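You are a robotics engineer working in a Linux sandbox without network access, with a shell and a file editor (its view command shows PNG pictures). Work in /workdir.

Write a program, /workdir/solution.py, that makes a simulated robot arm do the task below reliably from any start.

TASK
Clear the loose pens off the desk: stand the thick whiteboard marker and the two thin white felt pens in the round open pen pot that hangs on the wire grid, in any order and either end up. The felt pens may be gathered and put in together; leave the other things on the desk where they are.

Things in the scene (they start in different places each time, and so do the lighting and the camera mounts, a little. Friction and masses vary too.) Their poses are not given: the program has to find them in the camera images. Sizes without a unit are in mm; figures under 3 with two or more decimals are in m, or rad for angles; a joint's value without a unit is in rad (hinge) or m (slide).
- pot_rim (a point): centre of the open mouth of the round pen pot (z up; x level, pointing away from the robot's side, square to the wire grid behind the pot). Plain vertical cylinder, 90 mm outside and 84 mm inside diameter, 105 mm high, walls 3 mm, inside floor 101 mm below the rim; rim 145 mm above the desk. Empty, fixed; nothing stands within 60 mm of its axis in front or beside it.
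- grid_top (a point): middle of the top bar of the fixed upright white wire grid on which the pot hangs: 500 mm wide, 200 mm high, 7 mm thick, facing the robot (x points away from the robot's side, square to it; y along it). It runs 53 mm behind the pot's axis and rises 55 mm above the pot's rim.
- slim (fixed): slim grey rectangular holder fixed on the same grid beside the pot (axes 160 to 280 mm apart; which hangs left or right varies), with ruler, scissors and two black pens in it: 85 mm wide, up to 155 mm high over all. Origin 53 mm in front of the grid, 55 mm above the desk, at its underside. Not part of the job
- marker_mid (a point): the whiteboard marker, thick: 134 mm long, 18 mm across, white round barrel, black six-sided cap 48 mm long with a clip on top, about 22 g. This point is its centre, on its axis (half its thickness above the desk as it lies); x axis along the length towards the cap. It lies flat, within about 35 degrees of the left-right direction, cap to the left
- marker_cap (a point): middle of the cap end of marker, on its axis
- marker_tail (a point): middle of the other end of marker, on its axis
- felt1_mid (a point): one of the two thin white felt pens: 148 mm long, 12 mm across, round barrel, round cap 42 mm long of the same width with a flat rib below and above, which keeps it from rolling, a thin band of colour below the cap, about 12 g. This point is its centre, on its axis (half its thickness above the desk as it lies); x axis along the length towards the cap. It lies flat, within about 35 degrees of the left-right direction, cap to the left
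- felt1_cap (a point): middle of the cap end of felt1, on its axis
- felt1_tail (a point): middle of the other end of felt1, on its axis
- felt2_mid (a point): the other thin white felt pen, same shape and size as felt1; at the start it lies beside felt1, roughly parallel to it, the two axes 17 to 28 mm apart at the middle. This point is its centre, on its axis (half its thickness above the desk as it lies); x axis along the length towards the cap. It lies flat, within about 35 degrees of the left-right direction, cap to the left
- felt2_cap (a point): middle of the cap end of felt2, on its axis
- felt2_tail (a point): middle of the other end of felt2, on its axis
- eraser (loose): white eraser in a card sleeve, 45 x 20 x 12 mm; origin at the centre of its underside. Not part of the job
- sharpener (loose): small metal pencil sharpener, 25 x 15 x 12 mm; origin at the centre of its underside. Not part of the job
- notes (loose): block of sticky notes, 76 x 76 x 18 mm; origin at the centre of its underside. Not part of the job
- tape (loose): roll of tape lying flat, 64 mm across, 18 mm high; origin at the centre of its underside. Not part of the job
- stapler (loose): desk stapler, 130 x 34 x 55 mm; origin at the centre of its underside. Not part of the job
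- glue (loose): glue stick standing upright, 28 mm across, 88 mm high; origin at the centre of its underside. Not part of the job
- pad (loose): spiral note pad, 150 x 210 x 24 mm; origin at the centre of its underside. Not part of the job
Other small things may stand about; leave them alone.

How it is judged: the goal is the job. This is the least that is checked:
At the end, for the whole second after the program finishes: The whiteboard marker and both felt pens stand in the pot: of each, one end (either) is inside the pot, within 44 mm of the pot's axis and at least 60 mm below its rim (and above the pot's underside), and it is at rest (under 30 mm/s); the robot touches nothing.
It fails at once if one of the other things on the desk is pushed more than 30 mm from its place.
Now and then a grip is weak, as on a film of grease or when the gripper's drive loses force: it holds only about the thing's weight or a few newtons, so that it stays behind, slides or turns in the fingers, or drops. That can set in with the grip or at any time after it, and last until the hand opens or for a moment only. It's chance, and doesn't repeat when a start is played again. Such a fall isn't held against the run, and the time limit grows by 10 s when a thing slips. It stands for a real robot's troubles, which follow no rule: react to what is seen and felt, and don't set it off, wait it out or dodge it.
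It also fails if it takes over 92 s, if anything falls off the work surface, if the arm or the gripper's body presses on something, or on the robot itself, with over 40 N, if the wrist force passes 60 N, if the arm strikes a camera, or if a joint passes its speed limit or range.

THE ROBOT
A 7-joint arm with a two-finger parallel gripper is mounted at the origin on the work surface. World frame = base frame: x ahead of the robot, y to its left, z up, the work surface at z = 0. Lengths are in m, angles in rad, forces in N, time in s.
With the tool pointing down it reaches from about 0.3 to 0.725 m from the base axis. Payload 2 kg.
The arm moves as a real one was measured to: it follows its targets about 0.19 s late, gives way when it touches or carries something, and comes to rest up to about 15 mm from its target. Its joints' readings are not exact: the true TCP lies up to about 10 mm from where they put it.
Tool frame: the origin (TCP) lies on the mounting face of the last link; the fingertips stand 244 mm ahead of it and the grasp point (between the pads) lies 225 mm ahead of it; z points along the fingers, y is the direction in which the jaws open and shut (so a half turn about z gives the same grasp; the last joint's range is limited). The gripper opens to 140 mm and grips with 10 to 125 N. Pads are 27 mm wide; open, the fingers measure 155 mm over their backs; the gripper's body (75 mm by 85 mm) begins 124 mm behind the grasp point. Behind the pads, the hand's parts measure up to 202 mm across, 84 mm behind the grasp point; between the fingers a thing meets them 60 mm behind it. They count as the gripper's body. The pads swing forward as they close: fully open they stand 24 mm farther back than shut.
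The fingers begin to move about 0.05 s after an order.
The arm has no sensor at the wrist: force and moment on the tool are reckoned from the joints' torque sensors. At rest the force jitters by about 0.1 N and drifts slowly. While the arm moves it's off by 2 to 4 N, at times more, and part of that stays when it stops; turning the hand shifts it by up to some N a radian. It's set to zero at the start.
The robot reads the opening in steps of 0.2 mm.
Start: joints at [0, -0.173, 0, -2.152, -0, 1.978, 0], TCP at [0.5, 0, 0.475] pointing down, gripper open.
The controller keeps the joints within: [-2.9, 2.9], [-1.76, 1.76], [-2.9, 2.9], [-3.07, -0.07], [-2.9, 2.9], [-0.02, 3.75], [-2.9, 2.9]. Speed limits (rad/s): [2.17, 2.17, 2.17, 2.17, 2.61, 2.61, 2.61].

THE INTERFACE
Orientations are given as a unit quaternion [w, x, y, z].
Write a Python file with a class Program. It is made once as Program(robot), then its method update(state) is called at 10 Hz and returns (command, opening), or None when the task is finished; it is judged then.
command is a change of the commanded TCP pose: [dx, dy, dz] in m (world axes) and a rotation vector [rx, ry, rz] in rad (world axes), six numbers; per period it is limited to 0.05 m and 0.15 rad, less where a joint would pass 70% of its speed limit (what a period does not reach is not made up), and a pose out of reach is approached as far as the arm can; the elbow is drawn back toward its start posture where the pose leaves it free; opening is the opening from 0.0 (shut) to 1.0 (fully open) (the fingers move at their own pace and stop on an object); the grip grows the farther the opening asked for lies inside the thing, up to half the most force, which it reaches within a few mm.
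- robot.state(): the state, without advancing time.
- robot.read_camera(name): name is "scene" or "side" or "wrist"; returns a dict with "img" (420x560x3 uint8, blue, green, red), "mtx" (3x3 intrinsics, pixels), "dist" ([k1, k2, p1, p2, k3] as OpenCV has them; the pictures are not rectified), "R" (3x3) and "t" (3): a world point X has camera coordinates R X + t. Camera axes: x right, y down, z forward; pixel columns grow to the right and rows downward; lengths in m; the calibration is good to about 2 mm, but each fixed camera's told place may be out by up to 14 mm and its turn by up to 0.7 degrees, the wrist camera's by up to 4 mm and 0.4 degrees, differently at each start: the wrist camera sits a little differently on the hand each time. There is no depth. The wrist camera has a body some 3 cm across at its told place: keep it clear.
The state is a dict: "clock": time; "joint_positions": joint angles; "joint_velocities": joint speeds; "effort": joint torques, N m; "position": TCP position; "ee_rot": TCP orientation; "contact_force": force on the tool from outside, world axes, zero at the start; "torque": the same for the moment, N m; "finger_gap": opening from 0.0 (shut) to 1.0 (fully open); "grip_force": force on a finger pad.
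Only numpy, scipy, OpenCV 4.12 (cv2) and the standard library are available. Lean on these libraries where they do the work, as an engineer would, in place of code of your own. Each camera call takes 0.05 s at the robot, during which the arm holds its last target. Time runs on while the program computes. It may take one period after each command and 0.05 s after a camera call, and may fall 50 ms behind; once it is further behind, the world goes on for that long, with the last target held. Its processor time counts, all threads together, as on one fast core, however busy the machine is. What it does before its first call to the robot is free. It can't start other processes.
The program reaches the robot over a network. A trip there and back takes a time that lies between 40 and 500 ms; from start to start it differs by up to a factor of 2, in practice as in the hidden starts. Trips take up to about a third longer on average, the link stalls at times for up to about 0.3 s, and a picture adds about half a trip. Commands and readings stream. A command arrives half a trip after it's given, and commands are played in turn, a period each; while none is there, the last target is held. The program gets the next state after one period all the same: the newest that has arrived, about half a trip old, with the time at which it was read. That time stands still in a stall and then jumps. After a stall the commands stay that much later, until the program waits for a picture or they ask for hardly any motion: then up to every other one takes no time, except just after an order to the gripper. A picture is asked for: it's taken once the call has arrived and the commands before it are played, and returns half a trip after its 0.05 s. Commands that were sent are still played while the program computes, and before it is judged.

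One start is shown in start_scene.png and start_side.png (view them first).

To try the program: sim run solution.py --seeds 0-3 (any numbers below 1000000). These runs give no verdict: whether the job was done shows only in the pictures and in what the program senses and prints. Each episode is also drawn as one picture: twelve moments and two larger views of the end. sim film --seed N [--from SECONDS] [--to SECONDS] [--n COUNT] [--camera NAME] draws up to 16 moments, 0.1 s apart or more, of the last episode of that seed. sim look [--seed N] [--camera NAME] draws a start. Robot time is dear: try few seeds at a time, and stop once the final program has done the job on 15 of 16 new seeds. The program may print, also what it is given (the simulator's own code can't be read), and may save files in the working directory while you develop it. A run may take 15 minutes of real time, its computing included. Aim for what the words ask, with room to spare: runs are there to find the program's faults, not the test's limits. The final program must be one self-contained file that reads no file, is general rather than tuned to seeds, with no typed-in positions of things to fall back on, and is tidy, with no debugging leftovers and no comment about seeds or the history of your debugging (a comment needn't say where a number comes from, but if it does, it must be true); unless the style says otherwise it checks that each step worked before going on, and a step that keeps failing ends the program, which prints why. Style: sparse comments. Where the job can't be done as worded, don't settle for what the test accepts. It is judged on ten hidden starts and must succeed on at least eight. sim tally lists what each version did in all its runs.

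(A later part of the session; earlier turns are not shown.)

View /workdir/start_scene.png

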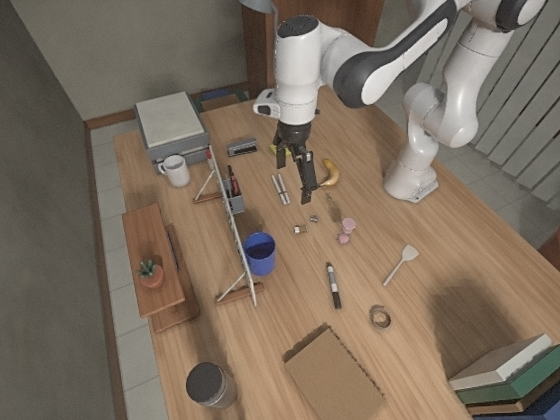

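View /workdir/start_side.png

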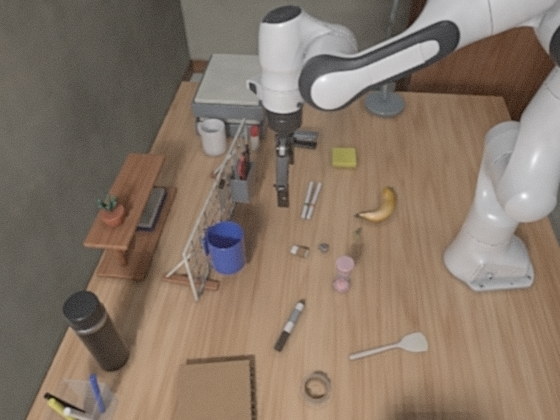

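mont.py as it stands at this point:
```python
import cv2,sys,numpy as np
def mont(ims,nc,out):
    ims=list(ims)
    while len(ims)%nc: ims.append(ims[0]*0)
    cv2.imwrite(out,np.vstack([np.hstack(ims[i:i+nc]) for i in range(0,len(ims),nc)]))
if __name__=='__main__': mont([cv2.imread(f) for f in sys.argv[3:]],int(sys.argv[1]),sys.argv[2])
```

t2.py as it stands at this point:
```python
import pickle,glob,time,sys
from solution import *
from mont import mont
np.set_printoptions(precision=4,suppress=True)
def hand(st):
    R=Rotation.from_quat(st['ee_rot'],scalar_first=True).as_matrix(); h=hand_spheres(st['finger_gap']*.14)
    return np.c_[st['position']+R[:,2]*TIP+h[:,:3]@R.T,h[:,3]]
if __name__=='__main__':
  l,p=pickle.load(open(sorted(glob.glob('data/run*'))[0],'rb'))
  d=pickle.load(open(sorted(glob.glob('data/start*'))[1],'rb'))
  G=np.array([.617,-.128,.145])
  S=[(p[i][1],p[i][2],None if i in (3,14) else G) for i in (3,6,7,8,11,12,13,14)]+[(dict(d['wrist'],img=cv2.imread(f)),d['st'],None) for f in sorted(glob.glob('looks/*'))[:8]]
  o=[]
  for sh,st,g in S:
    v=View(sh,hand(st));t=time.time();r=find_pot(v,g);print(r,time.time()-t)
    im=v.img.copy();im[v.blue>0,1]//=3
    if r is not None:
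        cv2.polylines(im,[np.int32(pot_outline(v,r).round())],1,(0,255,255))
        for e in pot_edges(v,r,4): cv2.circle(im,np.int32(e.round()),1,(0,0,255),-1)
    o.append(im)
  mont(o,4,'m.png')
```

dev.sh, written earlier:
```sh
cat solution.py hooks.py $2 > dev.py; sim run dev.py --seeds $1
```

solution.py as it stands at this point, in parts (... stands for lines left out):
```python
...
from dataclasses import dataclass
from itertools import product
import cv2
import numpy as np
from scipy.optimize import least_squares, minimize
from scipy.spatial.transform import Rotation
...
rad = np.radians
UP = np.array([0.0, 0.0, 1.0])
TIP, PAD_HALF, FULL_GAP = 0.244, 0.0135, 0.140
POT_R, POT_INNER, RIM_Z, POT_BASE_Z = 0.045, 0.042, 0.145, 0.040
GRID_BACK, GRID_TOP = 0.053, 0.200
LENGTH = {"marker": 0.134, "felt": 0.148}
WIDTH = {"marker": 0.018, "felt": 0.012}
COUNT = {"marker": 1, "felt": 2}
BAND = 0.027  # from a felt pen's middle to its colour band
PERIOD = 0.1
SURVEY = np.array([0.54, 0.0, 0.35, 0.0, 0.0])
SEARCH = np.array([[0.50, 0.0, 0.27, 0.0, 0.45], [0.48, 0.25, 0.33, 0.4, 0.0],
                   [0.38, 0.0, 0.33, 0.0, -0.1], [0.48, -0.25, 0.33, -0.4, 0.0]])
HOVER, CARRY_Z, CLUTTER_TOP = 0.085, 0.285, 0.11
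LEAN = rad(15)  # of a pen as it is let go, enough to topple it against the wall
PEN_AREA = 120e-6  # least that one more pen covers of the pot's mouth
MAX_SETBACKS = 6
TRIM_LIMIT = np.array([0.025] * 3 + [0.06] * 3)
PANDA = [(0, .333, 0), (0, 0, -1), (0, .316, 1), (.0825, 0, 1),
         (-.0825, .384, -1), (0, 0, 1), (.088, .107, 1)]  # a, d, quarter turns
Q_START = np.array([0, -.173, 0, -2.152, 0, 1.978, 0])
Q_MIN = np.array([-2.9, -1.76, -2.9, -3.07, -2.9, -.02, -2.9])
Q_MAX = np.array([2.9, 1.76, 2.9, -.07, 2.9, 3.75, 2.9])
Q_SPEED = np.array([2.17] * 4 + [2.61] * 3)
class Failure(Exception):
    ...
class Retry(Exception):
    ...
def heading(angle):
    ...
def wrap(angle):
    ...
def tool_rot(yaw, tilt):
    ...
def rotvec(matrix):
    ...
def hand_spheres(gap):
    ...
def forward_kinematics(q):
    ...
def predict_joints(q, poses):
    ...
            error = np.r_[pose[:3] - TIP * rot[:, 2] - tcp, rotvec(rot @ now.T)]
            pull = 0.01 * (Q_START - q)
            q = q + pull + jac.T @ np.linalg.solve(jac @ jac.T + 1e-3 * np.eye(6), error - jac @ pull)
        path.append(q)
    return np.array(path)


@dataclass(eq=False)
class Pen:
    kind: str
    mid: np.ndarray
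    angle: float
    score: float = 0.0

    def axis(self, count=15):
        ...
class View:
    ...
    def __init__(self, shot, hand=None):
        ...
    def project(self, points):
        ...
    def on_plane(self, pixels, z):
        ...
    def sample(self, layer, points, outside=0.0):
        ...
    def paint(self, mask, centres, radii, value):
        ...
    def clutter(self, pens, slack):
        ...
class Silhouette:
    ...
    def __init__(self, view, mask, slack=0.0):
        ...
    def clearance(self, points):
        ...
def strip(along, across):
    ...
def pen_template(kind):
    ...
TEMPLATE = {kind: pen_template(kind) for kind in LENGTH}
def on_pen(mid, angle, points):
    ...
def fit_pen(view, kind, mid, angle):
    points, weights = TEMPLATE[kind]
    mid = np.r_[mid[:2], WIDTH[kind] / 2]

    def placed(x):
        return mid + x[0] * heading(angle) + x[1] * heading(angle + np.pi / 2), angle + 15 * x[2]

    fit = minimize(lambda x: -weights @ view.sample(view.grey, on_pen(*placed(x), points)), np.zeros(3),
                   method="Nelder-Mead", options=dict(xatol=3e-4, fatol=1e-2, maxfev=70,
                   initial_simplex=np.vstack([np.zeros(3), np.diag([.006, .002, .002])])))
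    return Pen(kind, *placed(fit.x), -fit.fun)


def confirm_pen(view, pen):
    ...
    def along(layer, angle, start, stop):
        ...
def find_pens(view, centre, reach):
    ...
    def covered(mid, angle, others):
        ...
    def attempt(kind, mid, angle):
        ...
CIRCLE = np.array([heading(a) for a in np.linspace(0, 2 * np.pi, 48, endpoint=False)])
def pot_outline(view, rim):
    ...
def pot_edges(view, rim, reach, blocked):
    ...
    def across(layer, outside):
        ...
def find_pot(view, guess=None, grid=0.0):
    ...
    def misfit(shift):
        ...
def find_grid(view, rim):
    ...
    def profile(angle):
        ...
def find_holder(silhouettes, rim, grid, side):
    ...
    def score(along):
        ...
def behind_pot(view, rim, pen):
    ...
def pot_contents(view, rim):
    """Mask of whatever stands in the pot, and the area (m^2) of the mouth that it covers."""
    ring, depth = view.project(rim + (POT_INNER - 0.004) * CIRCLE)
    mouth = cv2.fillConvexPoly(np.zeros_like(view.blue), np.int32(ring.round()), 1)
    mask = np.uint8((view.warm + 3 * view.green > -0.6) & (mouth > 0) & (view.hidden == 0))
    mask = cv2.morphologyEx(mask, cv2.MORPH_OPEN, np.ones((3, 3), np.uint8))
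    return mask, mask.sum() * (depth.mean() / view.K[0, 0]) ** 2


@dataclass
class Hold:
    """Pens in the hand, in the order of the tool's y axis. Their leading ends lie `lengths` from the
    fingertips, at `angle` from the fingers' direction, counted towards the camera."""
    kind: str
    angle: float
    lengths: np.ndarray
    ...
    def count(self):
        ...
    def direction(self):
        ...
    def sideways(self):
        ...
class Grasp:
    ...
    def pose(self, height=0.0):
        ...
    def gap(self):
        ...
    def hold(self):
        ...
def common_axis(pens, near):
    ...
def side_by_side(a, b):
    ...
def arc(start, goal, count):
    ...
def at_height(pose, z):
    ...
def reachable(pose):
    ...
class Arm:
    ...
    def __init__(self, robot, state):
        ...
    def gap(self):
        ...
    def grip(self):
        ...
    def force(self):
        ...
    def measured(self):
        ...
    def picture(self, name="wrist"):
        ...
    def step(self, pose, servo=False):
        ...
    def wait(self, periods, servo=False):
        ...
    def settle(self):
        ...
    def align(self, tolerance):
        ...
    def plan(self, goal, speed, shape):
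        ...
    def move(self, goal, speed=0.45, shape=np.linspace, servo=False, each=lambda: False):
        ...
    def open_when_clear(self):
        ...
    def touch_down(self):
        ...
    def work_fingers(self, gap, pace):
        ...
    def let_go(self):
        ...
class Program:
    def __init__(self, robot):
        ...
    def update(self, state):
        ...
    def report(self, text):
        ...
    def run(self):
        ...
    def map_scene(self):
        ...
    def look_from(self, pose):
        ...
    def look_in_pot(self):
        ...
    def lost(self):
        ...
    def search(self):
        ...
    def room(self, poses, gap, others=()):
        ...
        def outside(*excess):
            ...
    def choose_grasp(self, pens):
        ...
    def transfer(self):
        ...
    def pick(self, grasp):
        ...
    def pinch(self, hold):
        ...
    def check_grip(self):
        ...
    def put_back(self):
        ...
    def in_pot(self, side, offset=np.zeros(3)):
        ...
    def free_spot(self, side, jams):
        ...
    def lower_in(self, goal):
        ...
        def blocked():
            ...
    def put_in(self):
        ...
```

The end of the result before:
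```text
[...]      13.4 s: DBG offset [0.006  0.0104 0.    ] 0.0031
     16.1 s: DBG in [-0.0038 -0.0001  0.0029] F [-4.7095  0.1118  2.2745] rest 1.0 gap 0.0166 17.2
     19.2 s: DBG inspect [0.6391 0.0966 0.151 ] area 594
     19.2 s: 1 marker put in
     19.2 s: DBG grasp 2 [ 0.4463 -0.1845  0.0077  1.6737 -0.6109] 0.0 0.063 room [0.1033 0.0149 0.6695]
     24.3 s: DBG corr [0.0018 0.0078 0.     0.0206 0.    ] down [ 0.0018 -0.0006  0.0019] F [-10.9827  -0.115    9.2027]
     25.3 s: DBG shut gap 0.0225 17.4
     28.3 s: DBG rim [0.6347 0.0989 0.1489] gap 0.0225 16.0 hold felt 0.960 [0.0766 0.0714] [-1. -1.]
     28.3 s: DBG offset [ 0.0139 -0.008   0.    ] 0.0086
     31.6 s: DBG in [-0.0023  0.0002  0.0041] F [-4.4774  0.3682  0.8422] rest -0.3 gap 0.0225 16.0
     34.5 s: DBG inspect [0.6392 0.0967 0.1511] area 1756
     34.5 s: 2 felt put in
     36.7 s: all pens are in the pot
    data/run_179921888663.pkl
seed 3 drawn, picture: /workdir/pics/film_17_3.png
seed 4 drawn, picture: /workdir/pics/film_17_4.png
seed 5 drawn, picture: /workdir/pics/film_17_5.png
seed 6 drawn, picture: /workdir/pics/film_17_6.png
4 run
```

```bash
cd /workdir; cat > show2.py <<'E'
import pickle,sys,cv2,glob
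from mont import mont
o=[]
for f in sorted(glob.glob('data/run*'))[-int(sys.argv[1]):]:
    l,p=pickle.load(open(f,'rb'));H=pickle.load(open(f.replace('run_','hold_'),'rb'))
    for i,h in H:
        for k in (i,i+1):
            if k<len(p):
                im=p[k][1]['img'].copy();cv2.putText(im,'%s %d t%.1f'%(f[-10:-4],k,p[k][2]['clock']),(5,20),0,.7,(0,255,255),2);o.append(im)
mont(o,4,'m.png')
E
python3 show2.py 4
```

View /workdir/m.png

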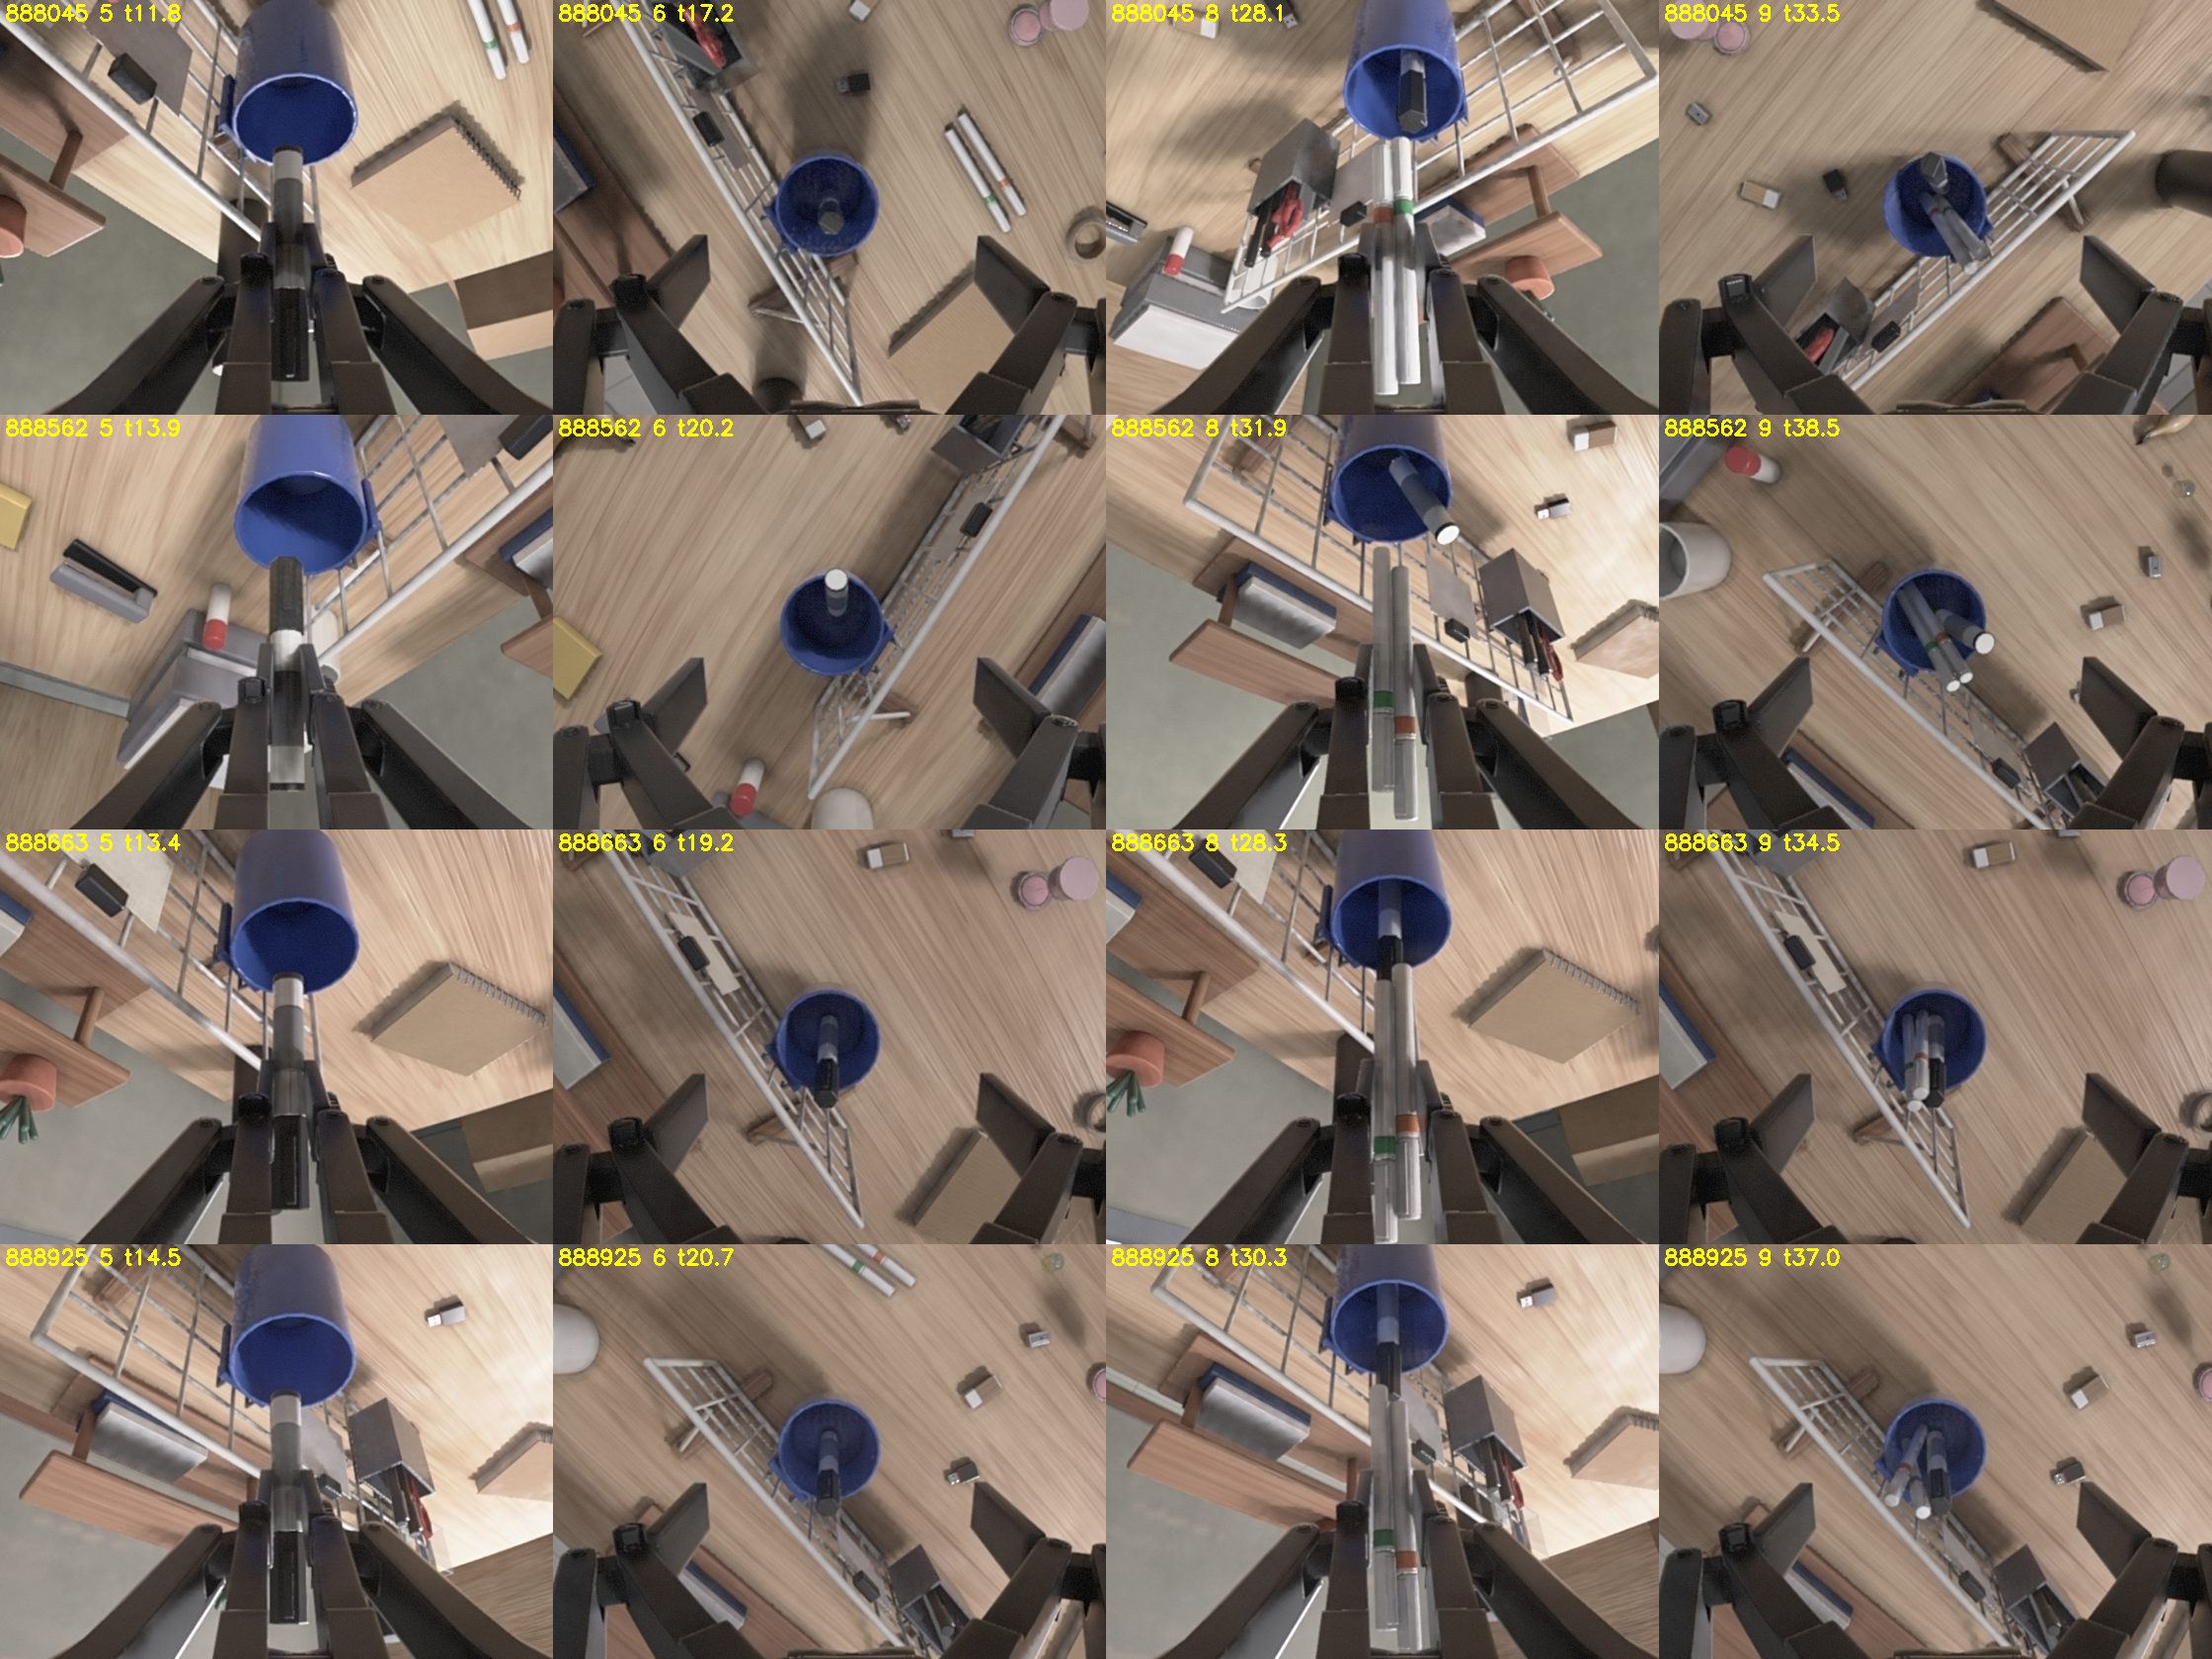

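```bash
cd /workdir; cat > ex2.py <<'E'
_P2=Program
class Program(_P2):
    """loosen the fingers for a moment during the carry"""
    def update(s,st):
        c=_P2.update(s,st)
        if not hasattr(s,'rng'): s.rng=np.random.default_rng(); s.k=0; s.h=None
        if s.hold is not None and c is not None:
            if s.h is not s.hold: s.h=s.hold; s.k=0; s.t0=s.rng.integers(8,24); s.d=s.rng.integers(2,6); s.n=getattr(s,'n',0)+1
            s.k+=1
            if s.t0<=s.k<s.t0+s.d and s.n<=3:
                if s.k==s.t0: print('loosen',st['clock'],s.d,s.arm.pose)
                return c[0],(s.hold.count*WIDTH[s.hold.kind]-s.rng.uniform(0.0000,0.00015))/FULL_GAP
        return c
E
sed -i 's/fatol=1e-2, maxfev=70/fatol=2e-3, maxfev=100/' solution.py; sh dev.sh 9-10 ex2.py | grep -v "DBG \(holder\|offset\|corr\)"; python3 show2.py 2
```

View /workdir/m.png

```text
seed 9: ran (50.41 s, 1.03 s of it while the program computed)
  peaks (forces smoothed over 0.04 s; joint_speed as a share of its limit): {'wrist_N': 13.88, 'joint_speed': 0.59}
  printed:
      2.2 s: DBG grasp 1 [ 0.4882  0.246   0.0077  1.3948 -0.6109] 0.0 0.050 room [0.0627 0.0268 0.5579]
      9.5 s: DBG shut gap 0.0152 37.1
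    loosen 10.425 4 [ 0.487   0.2429  0.1758  1.3874 -0.5893]
     10.5 s: the marker slipped out
     13.8 s: DBG grasp 1 [ 0.4946  0.2457  0.0077  1.4042 -0.6109] 0.0 0.050 room [0.058  0.0245 0.5617]
     20.9 s: DBG shut gap 0.0152 34.9
    loosen 22.625 2 [0.6158 0.1386 0.2849 1.0939 0.4173]
     25.2 s: DBG rim [0.6353 0.1074 0.1445] gap 0.0152 34.2 hold marker 0.960 [0.067] [-1.]
     28.0 s: DBG in [-0.0028 -0.0004  0.0034] F [-2.7777  1.5185 -0.5059] rest -0.1 gap 0.0163 18.6
     31.1 s: DBG inspect [0.6383 0.1004 0.1516] area 981
     31.1 s: 1 marker put in
     31.1 s: DBG grasp 2 [ 0.4625 -0.2246  0.0077  1.4076 -0.6109] 0.0 0.070 room [0.062  0.0381 0.563 ]
     37.2 s: DBG shut gap 0.0225 17.6
    loosen 39.075 3 [0.6027 0.0425 0.2889 1.1064 0.411 ]
     40.4 s: DBG rim [0.634  0.1027 0.1483] gap 0.0225 15.5 hold felt 0.960 [0.0659 0.0821] [-1. -1.]
     43.5 s: DBG in [0.0039 0.0025 0.0042] F [-1.4286  0.5997 -1.2739] rest -2.1 gap 0.0225 15.5
     46.6 s: DBG inspect [0.6385 0.1006 0.1509] area 3527
     46.6 s: 2 felt put in
     48.9 s: all pens are in the pot
    data/run_179921900262.pkl
seed 10: ran (39.67 s, 0.81 s of it while the program computed)
  peaks (forces smoothed over 0.04 s; joint_speed as a share of its limit): {'wrist_N': 17.26, 'joint_speed': 0.65}
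  printed:
      2.3 s: DBG grasp 1 [ 0.4873  0.2214  0.0077 -1.9099 -0.6109] 0.0 0.050 room [0.1408 0.0192 0.7639]
      9.4 s: DBG shut gap 0.0152 35.9
    loosen 10.8167 2 [ 0.5293  0.1232  0.2753 -1.644  -0.2206]
     13.2 s: DBG rim [ 0.6499 -0.1223  0.1502] gap 0.0152 34.3 hold marker 0.960 [0.067] [1.]
     16.1 s: DBG in [ 0.0004 -0.0014  0.0039] F [ 0.6444  0.49   -0.7218] rest -1.7 gap 0.0152 34.3
     19.1 s: DBG inspect [ 0.642  -0.1248  0.148 ] area 515
     19.1 s: 1 marker put in
     19.1 s: DBG grasp 2 [ 0.4713 -0.2457  0.0077  1.3372 -0.6109] 0.0 0.064 room [0.0433 0.0295 0.5349]
     25.8 s: DBG shut gap 0.0225 16.1
    loosen 27.35 5 [ 0.5795 -0.1674  0.2878  1.016   0.1367]
     29.7 s: DBG rim [ 0.6442 -0.1173  0.1477] gap 0.0222 11.6 hold felt 0.960 [0.0658 0.0822] [-1. -1.]
     32.9 s: DBG in [-0.0009  0.0005  0.0076] F [-0.6286 -0.5637  0.6691] rest -1.0 gap 0.0222 11.6
     36.1 s: DBG inspect [ 0.6476 -0.121   0.1482] area 2006
     36.1 s: 2 felt put in
     38.1 s: all pens are in the pot
    data/run_179921897868.pkl
seed 9 drawn, picture: /workdir/pics/film_19_9.png
seed 10 drawn, picture: /workdir/pics/film_19_10.png
2 run
```

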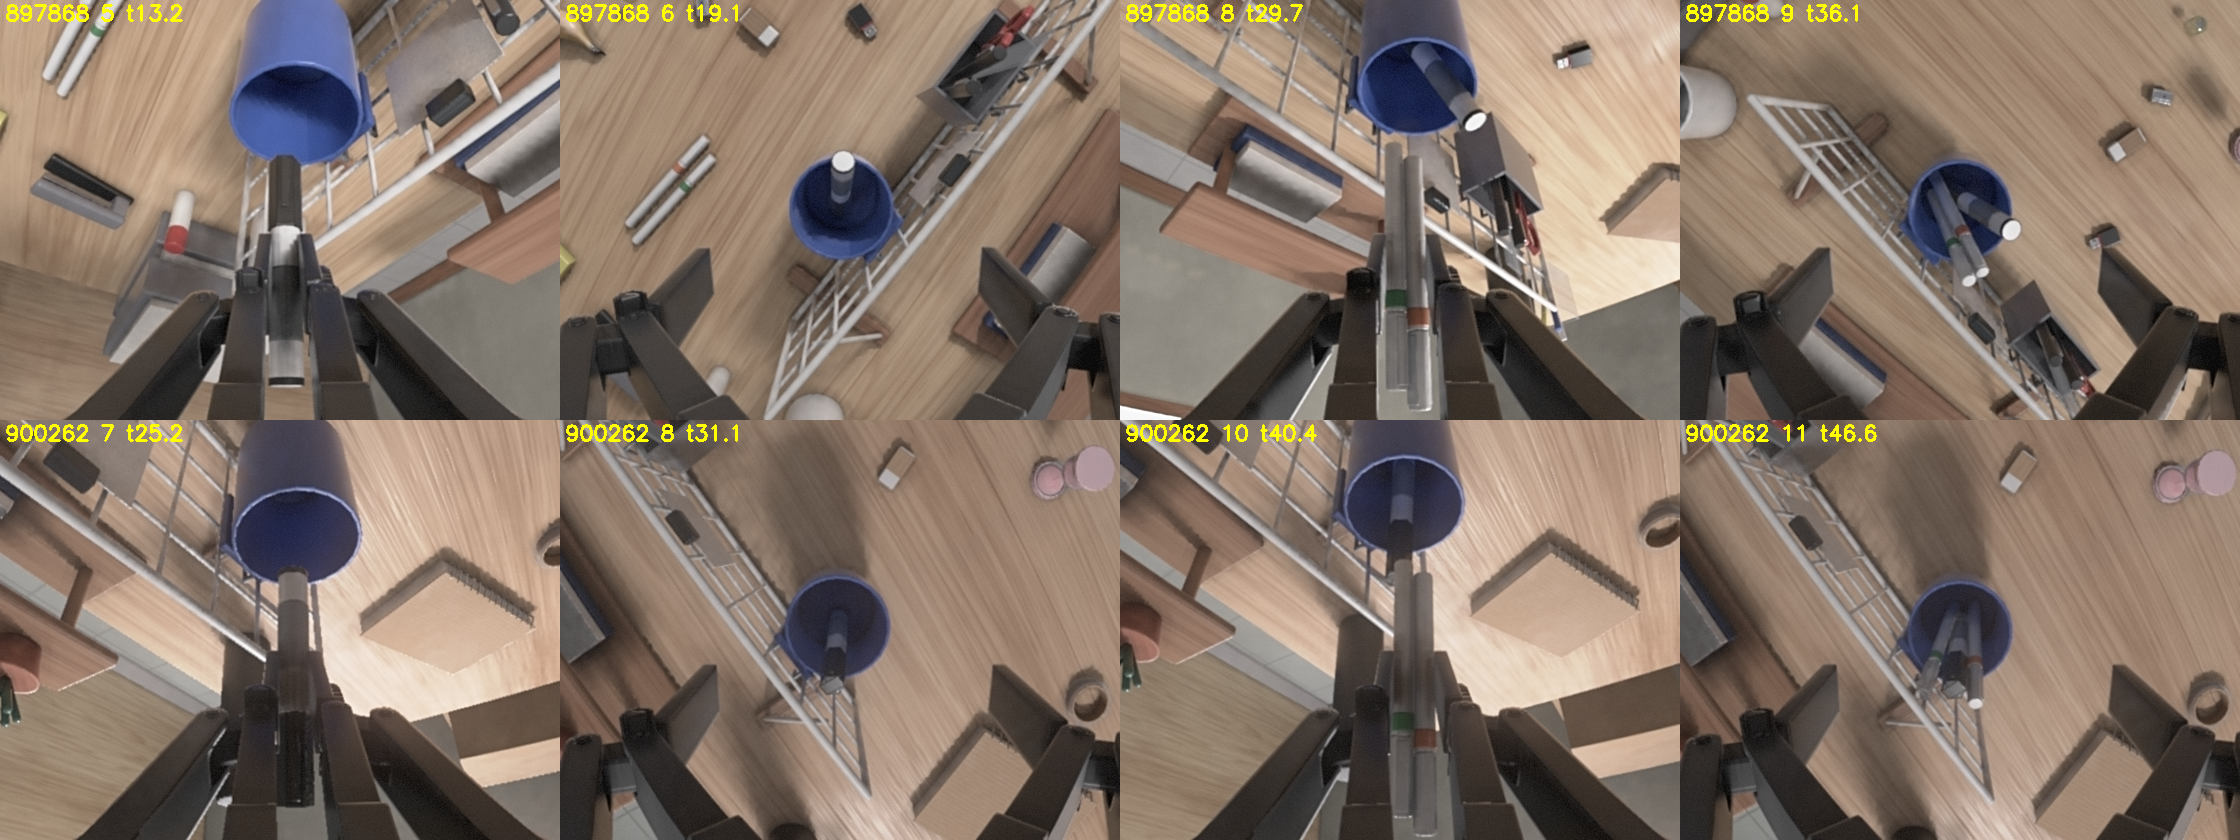

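```bash
cd /workdir; python3 - <<'E'
exec(open('ed.py').read())
sub("""    mask = np.uint8((view.warm + 3 * view.green > -0.6) & (mouth > 0) & (view.hidden == 0))
""","""    paleness = view.warm + 3 * view.green
    level = 0.45 * np.percentile(paleness[mouth > 0], 20) if mouth.any() else 0
    mask = np.uint8((paleness > level) & (mouth > 0) & (view.hidden == 0))
""")
sub("@dataclass\nclass Grasp",'''def see_hold(view, tips, rot, hold):
    """The hold as it looks now. The pens can only turn and slide in the plane between the pads,
    so each such pose is scored by the edges and markings it explains."""
    def edges(dx, dy):
        smooth = cv2.blur(view.log, (1 + 6 * dy, 1 + 8 * dx))
        steps = np.linalg.norm(cv2.Sobel(smooth, cv2.CV_32F, dx, dy, scale=1 / 8), axis=2)
        return np.minimum(cv2.dilate(steps, np.ones((1 + 4 * dy, 1 + 2 * dx))) / (0.06 + 0.04 * dy), 1)

    sides, ends = edges(1, 0), edges(0, 1)
    band = np.clip(np.maximum(view.warm - 0.3, 2 * view.green) / 0.15, 0, 1)
    full, r, y = LENGTH[hold.kind], WIDTH[hold.kind] / 2, rot[:, 1]
    free_rows = view.project(tips - PAD_HALF * rot[:, 0])[0][1] - 6
    angles, lengths = np.meshgrid(hold.angle + rad(np.arange(-72, 73, 4)), np.arange(0.02, full, 0.0025))
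    axes = (np.cos(angles)[..., None] * rot[:, 2] - np.sin(angles)[..., None] * rot[:, 0])[:, :, None]

    def score(centre, cap):
        def at(behind_lead):
            return centre + (lengths[..., None] - behind_lead)[..., None] * axes

        def seen(layer, *from_middle):
            points = at(full / 2 - cap * np.array(from_middle))
            facing = np.cross(axes, y)
            facing *= r * np.sign(((view.eye - points) * facing).sum(-1, keepdims=True))
            return view.sample(layer, points + facing, 0.4).mean(-1)

        shaft = at(np.linspace(0.002, full - 0.002, 24))
        rows = view.project(shaft)[0][..., 1]
        weight = abs(np.gradient(rows, axis=-1)) * (rows > 0) * (rows < free_rows) / 50
        outline = np.minimum(view.sample(sides, shaft + r * y), view.sample(sides, shaft - r * y))
        total = (weight * (outline - 0.45 - view.sample(np.float32(view.warm < -0.2), shaft))).sum(-1)
        total += 1.6 * seen(ends, -full / 2, full / 2)
        if hold.kind == "felt":
            return total + 1.5 * seen(band, BAND - .002, BAND, BAND + .002)
        for white, dark, step in ((.015, .023, 0.5), (.002, -.006, 0.25), (-.049, -.041, 0.25)):
            total += 0.6 * np.clip((seen(view.light, white) - seen(view.light, dark)) / step, -0.5, 1)
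        return total

    near = tips + np.linspace(0.012, 0.04, 8)[:, None] * (rot @ hold.direction())
    walls = np.r_[hold.sideways() - r, hold.sideways()[-1] + r]
    shift = max(np.linspace(-0.005, 0.005, 21),
                key=lambda s: view.sample(sides, near + (s + walls)[:, None, None] * y).mean() - 20 * abs(s))
    poses = []
    for across, length, cap in zip(hold.sideways(), hold.lengths, hold.caps):
        change = np.maximum(abs(angles - hold.angle) / rad(14), abs(lengths - length) / 0.012)
        scores = score(tips + (across + shift) * y, cap)
        best = (scores - 0.7 * (change > 1) - 0.06 * change).argmax()
        print("DBG", f"same {scores[change <= 1].max():.2f} other {scores[change > 1].max():.2f} angle {np.degrees(angles.flat[best]-hold.angle):.0f} slide {1e3*(lengths.flat[best]-length):.0f} shift {shift:.4f}")
        poses.append((angles.flat[best], lengths.flat[best]) if change.flat[best] > 1 else (hold.angle, length))
    return np.array(poses).T


@dataclass
class Grasp''')
save()
E
sed -i 's/s.d=s.rng.integers(2,6)/s.d=s.rng.integers(1,3)/;s/-s.rng.uniform(0.0000,0.00015)/+s.rng.uniform(0.0002,0.0006)/' ex2.py
cat > t7.py <<'E'
from t2 import *
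o=[]
for f in sorted(glob.glob('data/hold*'))[int(sys.argv[1]):]:
    l,p=pickle.load(open(f.replace('hold_','run_'),'rb'));H=pickle.load(open(f,'rb'))
    for i,h in H:
        n,sh,st=p[i];v=View(sh,hand(st));R=Rotation.from_quat(st['ee_rot'],scalar_first=True).as_matrix();tips=st['position']+TIP*R[:,2]
        h=Hold(**h);print(len(o),f[-10:-4],i,h.kind);t=time.time();A,L=see_hold(v,tips,R,h)
        im=v.img.copy()
        for a,ln,y in zip(A,L,h.sideways()):
            u=R@[-np.sin(a),0,np.cos(a)]
            for q in v.project(np.array([tips+y*R[:,1]+k*u for k in (ln,ln-LENGTH[h.kind])]))[0]: cv2.circle(im,np.int32(q),3,(0,0,255),-1)
        cv2.putText(im,str(len(o)),(185,20),0,.7,(0,255,255),2)
        o.append(im[:,180:400])
print(time.time()-t)
mont(o,9,'m.png')
E
sh dev.sh 11-13 ex2.py | grep -v "DBG \(holder\|offset\|corr\)"; python3 t7.py 0
```

View /workdir/m.png

```text
seed 11: stopped at 92.01 s: out of time (92.01 s, 1.88 s of it while the program computed)
  peaks (forces smoothed over 0.04 s; joint_speed as a share of its limit): {'wrist_N': 13.95, 'joint_speed': 0.67}
  printed:
      1.9 s: DBG grasp 1 [ 0.4662  0.1613  0.0077  1.7489 -0.6109] 0.0 0.050 room [0.1007 0.019  0.6996]
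      9.3 s: DBG shut gap 0.0152 34.8
    loosen 10.875 2 [0.5771 0.1519 0.2841 1.2597 0.1964]
     11.3 s: the marker slipped out
     13.5 s: DBG grasp 1 [ 0.5949  0.212   0.0077 -1.9052  0.6109] 0.025 0.034 room [ 0.0192 -0.0072 13.6943]
     22.1 s: DBG shut gap 0.0159 51.8
    loosen 23.1167 1 [ 0.5857  0.1944  0.1396 -1.9065  0.6033]
     25.7 s: DBG rim None gap 0.0159 49.8 hold marker -0.960 [0.092] [-1.]
     29.1 s: DBG in [-0.0007 -0.0002 -0.003 ] F [-3.0914 -0.2129  0.3152] rest 0.5 gap 0.0159 49.9
     32.1 s: DBG inspect [0.6396 0.1325 0.1474] area 370
     32.1 s: 1 marker put in
     32.1 s: DBG grasp 2 [ 0.4632 -0.184   0.0077  1.9219 -0.6109] 0.0 0.066 room [0.0877 0.0193 0.7687]
     40.1 s: DBG shut gap 0.0225 16.6
    loosen 42.0917 2 [0.5807 0.0207 0.2842 1.3157 0.2106]
     42.5 s: the felt slipped out
     44.5 s: DBG grasp 1 [ 0.5339  0.0154  0.0077  1.9403 -0.6109] 0.025 0.044 room [ 0.033  -0.0001  4.4178]
     51.9 s: DBG shut gap 0.0186 61.4
     53.3 s: DBG shut gap 0.0186 61.4
     53.9 s: no proper grip on the felt: the fingers stopped at 19 mm
     57.9 s: DBG grasp 1 [ 0.5583 -0.0022  0.0077  1.9762 -0.6109] 0.0 0.044 room [0.0187 0.0013 2.3802]
     65.0 s: DBG shut gap 0.0091 25.1
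     65.8 s: the felt slipped out
     69.5 s: DBG grasp 1 [ 0.5738 -0.0119  0.0055  1.7263 -0.4189] -0.015 0.044 room [0.0117 0.0077 4.9304]
     76.4 s: DBG shut gap 0.0091 31.6
     79.8 s: DBG rim [0.6352 0.1514 0.1429] gap 0.0091 31.1 hold felt 1.152 [0.059] [-1.]
     82.8 s: DBG in [-0.0001  0.0013  0.0009] F [-0.1911 -1.611   0.3863] rest -0.0 gap 0.0091 31.2
     86.3 s: DBG inspect [0.6353 0.1394 0.1477] area 947
     86.3 s: 1 felt put in
     86.3 s: DBG grasp 1 [ 0.4786  0.0494  0.0077  3.0042 -0.6109] -0.015 0.044 room [0.118  0.0013 3.4871]
    data/run_179921915529.pkl
seed 12: ran (89.09 s, 3.93 s of it while the program computed)
  peaks (forces smoothed over 0.04 s; joint_speed as a share of its limit): {'wrist_N': 17.49, 'joint_speed': 0.6}
  printed:
      2.2 s: DBG grasp 1 [ 0.4627  0.1841  0.0077  1.5336 -0.6109] 0.0 0.050 room [0.1078 0.0176 0.6134]
     10.0 s: DBG shut gap 0.0152 35.7
    loosen 11.8417 2 [0.5765 0.0338 0.2846 1.0476 0.3014]
     12.4 s: the marker slipped out
     16.2 s: DBG inspect [ 0.6151 -0.0387  0.1536] area 0
     21.2 s: DBG grasp 2 [ 0.4716 -0.2359  0.0077  1.6532 -0.6109] 0.0 0.070 room [0.0509 0.0316 0.6613]
     28.2 s: DBG shut gap 0.0225 17.9
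    loosen 29.0583 2 [ 0.4797 -0.2277  0.1425  1.6712 -0.6025]
     29.8 s: the felt slipped out
     34.1 s: DBG inspect [ 0.6154 -0.0387  0.1535] area 0
     39.1 s: DBG grasp 2 [ 0.4847 -0.2402  0.0077  1.6125 -0.6109] 0.0 0.058 room [0.0358 0.0381 0.645 ]
     45.6 s: DBG shut gap 0.0225 18.4
    loosen 46.75 2 [ 0.5132 -0.2008  0.2609  1.5073 -0.3941]
     47.4 s: the felt slipped out
     51.8 s: DBG inspect [ 0.6151 -0.0387  0.1536] area 0
     54.0 s: DBG grasp 2 [ 0.5016 -0.1991  0.0077  1.5103 -0.6109] 0.0 0.060 room [0.0222 0.0156 0.8302]
     60.4 s: DBG shut gap 0.0225 16.5
     61.3 s: the felt slipped out
     65.7 s: DBG inspect [ 0.6153 -0.0386  0.1536] area 0
     70.8 s: DBG grasp 2 [ 0.5143 -0.2021  0.0077  1.5218 -0.6109] 0.0 0.059 room [0.0164 0.0128 1.2969]
     77.6 s: DBG shut gap 0.0225 19.1
     81.5 s: DBG rim [ 0.6118 -0.0354  0.1477] gap 0.0225 15.6 hold felt 0.960 [0.0658 0.0822] [-1. -1.]
     84.3 s: DBG in [-0.0006 -0.0001  0.0045] F [-0.3611 -0.0078 -0.889 ] rest -0.9 gap 0.0225 15.6
     87.3 s: DBG inspect [ 0.6166 -0.0386  0.1525] area 952
     87.3 s: 2 felt put in
     87.3 s: giving up: no room for the hand at the marker
    data/run_179921912941.pkl
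seed 13: ran (86.58 s, 2.06 s of it while the program computed)
  peaks (forces smoothed over 0.04 s; joint_speed as a share of its limit): {'wrist_N': 16.63, 'joint_speed': 0.65}
  printed:
      2.0 s: DBG grasp 1 [ 0.4705  0.2305  0.0077 -1.5544 -0.6109] 0.0 0.050 room [0.0738 0.0314 0.6217]
      8.5 s: DBG shut gap 0.0152 35.9
    loosen 10.1833 2 [ 0.5913  0.0417  0.2844 -1.1647  0.2637]
     10.7 s: the marker slipped out
     13.0 s: DBG grasp 1 [ 0.5458  0.0233  0.0077 -2.8132 -0.6109] 0.025 0.050 room [0.0472 0.0008 4.4238]
     20.6 s: DBG shut gap 0.0152 35.2
    loosen 21.5083 1 [ 0.5453  0.0262  0.1145 -2.807  -0.6077]
     22.0 s: the marker slipped out
     25.7 s: DBG grasp 1 [ 0.5492  0.0231  0.0077 -2.8519 -0.6109] 0.025 0.050 room [0.0447 0.0009 4.3873]
     33.2 s: DBG shut gap 0.0152 34.5
    loosen 35.25 1 [ 0.5883 -0.0026  0.2792 -2.1501 -0.121 ]
     35.6 s: the marker slipped out
     38.1 s: DBG grasp 1 [ 0.5265 -0.0693  0.0077 -2.0689 -0.6109] 0.05 0.050 room [0.0507 0.0107 4.8276]
     45.1 s: DBG shut gap 0.0170 11.9
     46.2 s: the marker slipped out
     49.7 s: DBG grasp 1 [ 0.548  -0.0677  0.0077 -2.0878 -0.6109] 0.025 0.050 room [0.0309 0.0147 2.8351]
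     56.7 s: DBG shut gap 0.0152 35.6
     60.9 s: DBG rim [ 0.6503 -0.0356  0.1528] gap 0.0152 34.3 hold marker 0.960 [0.092] [1.]
     63.9 s: DBG in [-0.0004 -0.      0.0061] F [ 2.5591  5.4054 -2.0925] rest -2.7 gap 0.0152 34.3
     67.0 s: DBG inspect [ 0.6452 -0.0411  0.1509] area 521
     67.0 s: 1 marker put in
     67.0 s: DBG grasp 2 [ 0.4363 -0.1703  0.0077  1.3681 -0.6109] 0.0 0.070 room [0.0675 0.0013 1.6327]
     73.7 s: DBG shut gap 0.0225 16.1
     77.2 s: DBG rim [ 0.6369 -0.0357  0.1459] gap 0.0222 12.1 hold felt 0.960 [0.0665 0.0815] [-1. -1.]
     80.1 s: DBG in [ 0.001  -0.0004  0.0031] F [ 1.109  -3.2271 -2.2325] rest -2.3 gap 0.0222 12.1
     83.0 s: DBG inspect [ 0.6406 -0.0399  0.1496] area 1486
     83.0 s: 2 felt put in
     85.0 s: all pens are in the pot
    data/run_179921914267.pkl
seed 11 drawn, picture: /workdir/pics/film_22_11.png
seed 12 drawn, picture: /workdir/pics/film_22_12.png
seed 13 drawn, picture: /workdir/pics/film_22_13.png
3 run
0 888045 5 marker
Traceback (most recent call last):
  File "/workdir/t7.py", line 7, in <module>
    h=Hold(**h);print(len(o),f[-10:-4],i,h.kind);t=time.time();A,L=see_hold(v,tips,R,h)
                                                                   ~~~~~~~~^^^^^^^^^^^^
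  File "/workdir/solution.py", line 451, in see_hold
    scores = score(tips + (across + shift) * y, cap)
  File "/workdir/solution.py", line 437, in score
    total += 1.6 * seen(ends, -full / 2, full / 2)
                   ~~~~^^^^^^^^^^^^^^^^^^^^^^^^^^^
  File "/workdir/solution.py", line 429, in seen
    facing *= r * np.sign(((view.eye - points) * facing).sum(-1, keepdims=True))
ValueError: non-broadcastable output operand with shape (46,37,1,3) doesn't match the broadcast shape (46,37,2,3)
```

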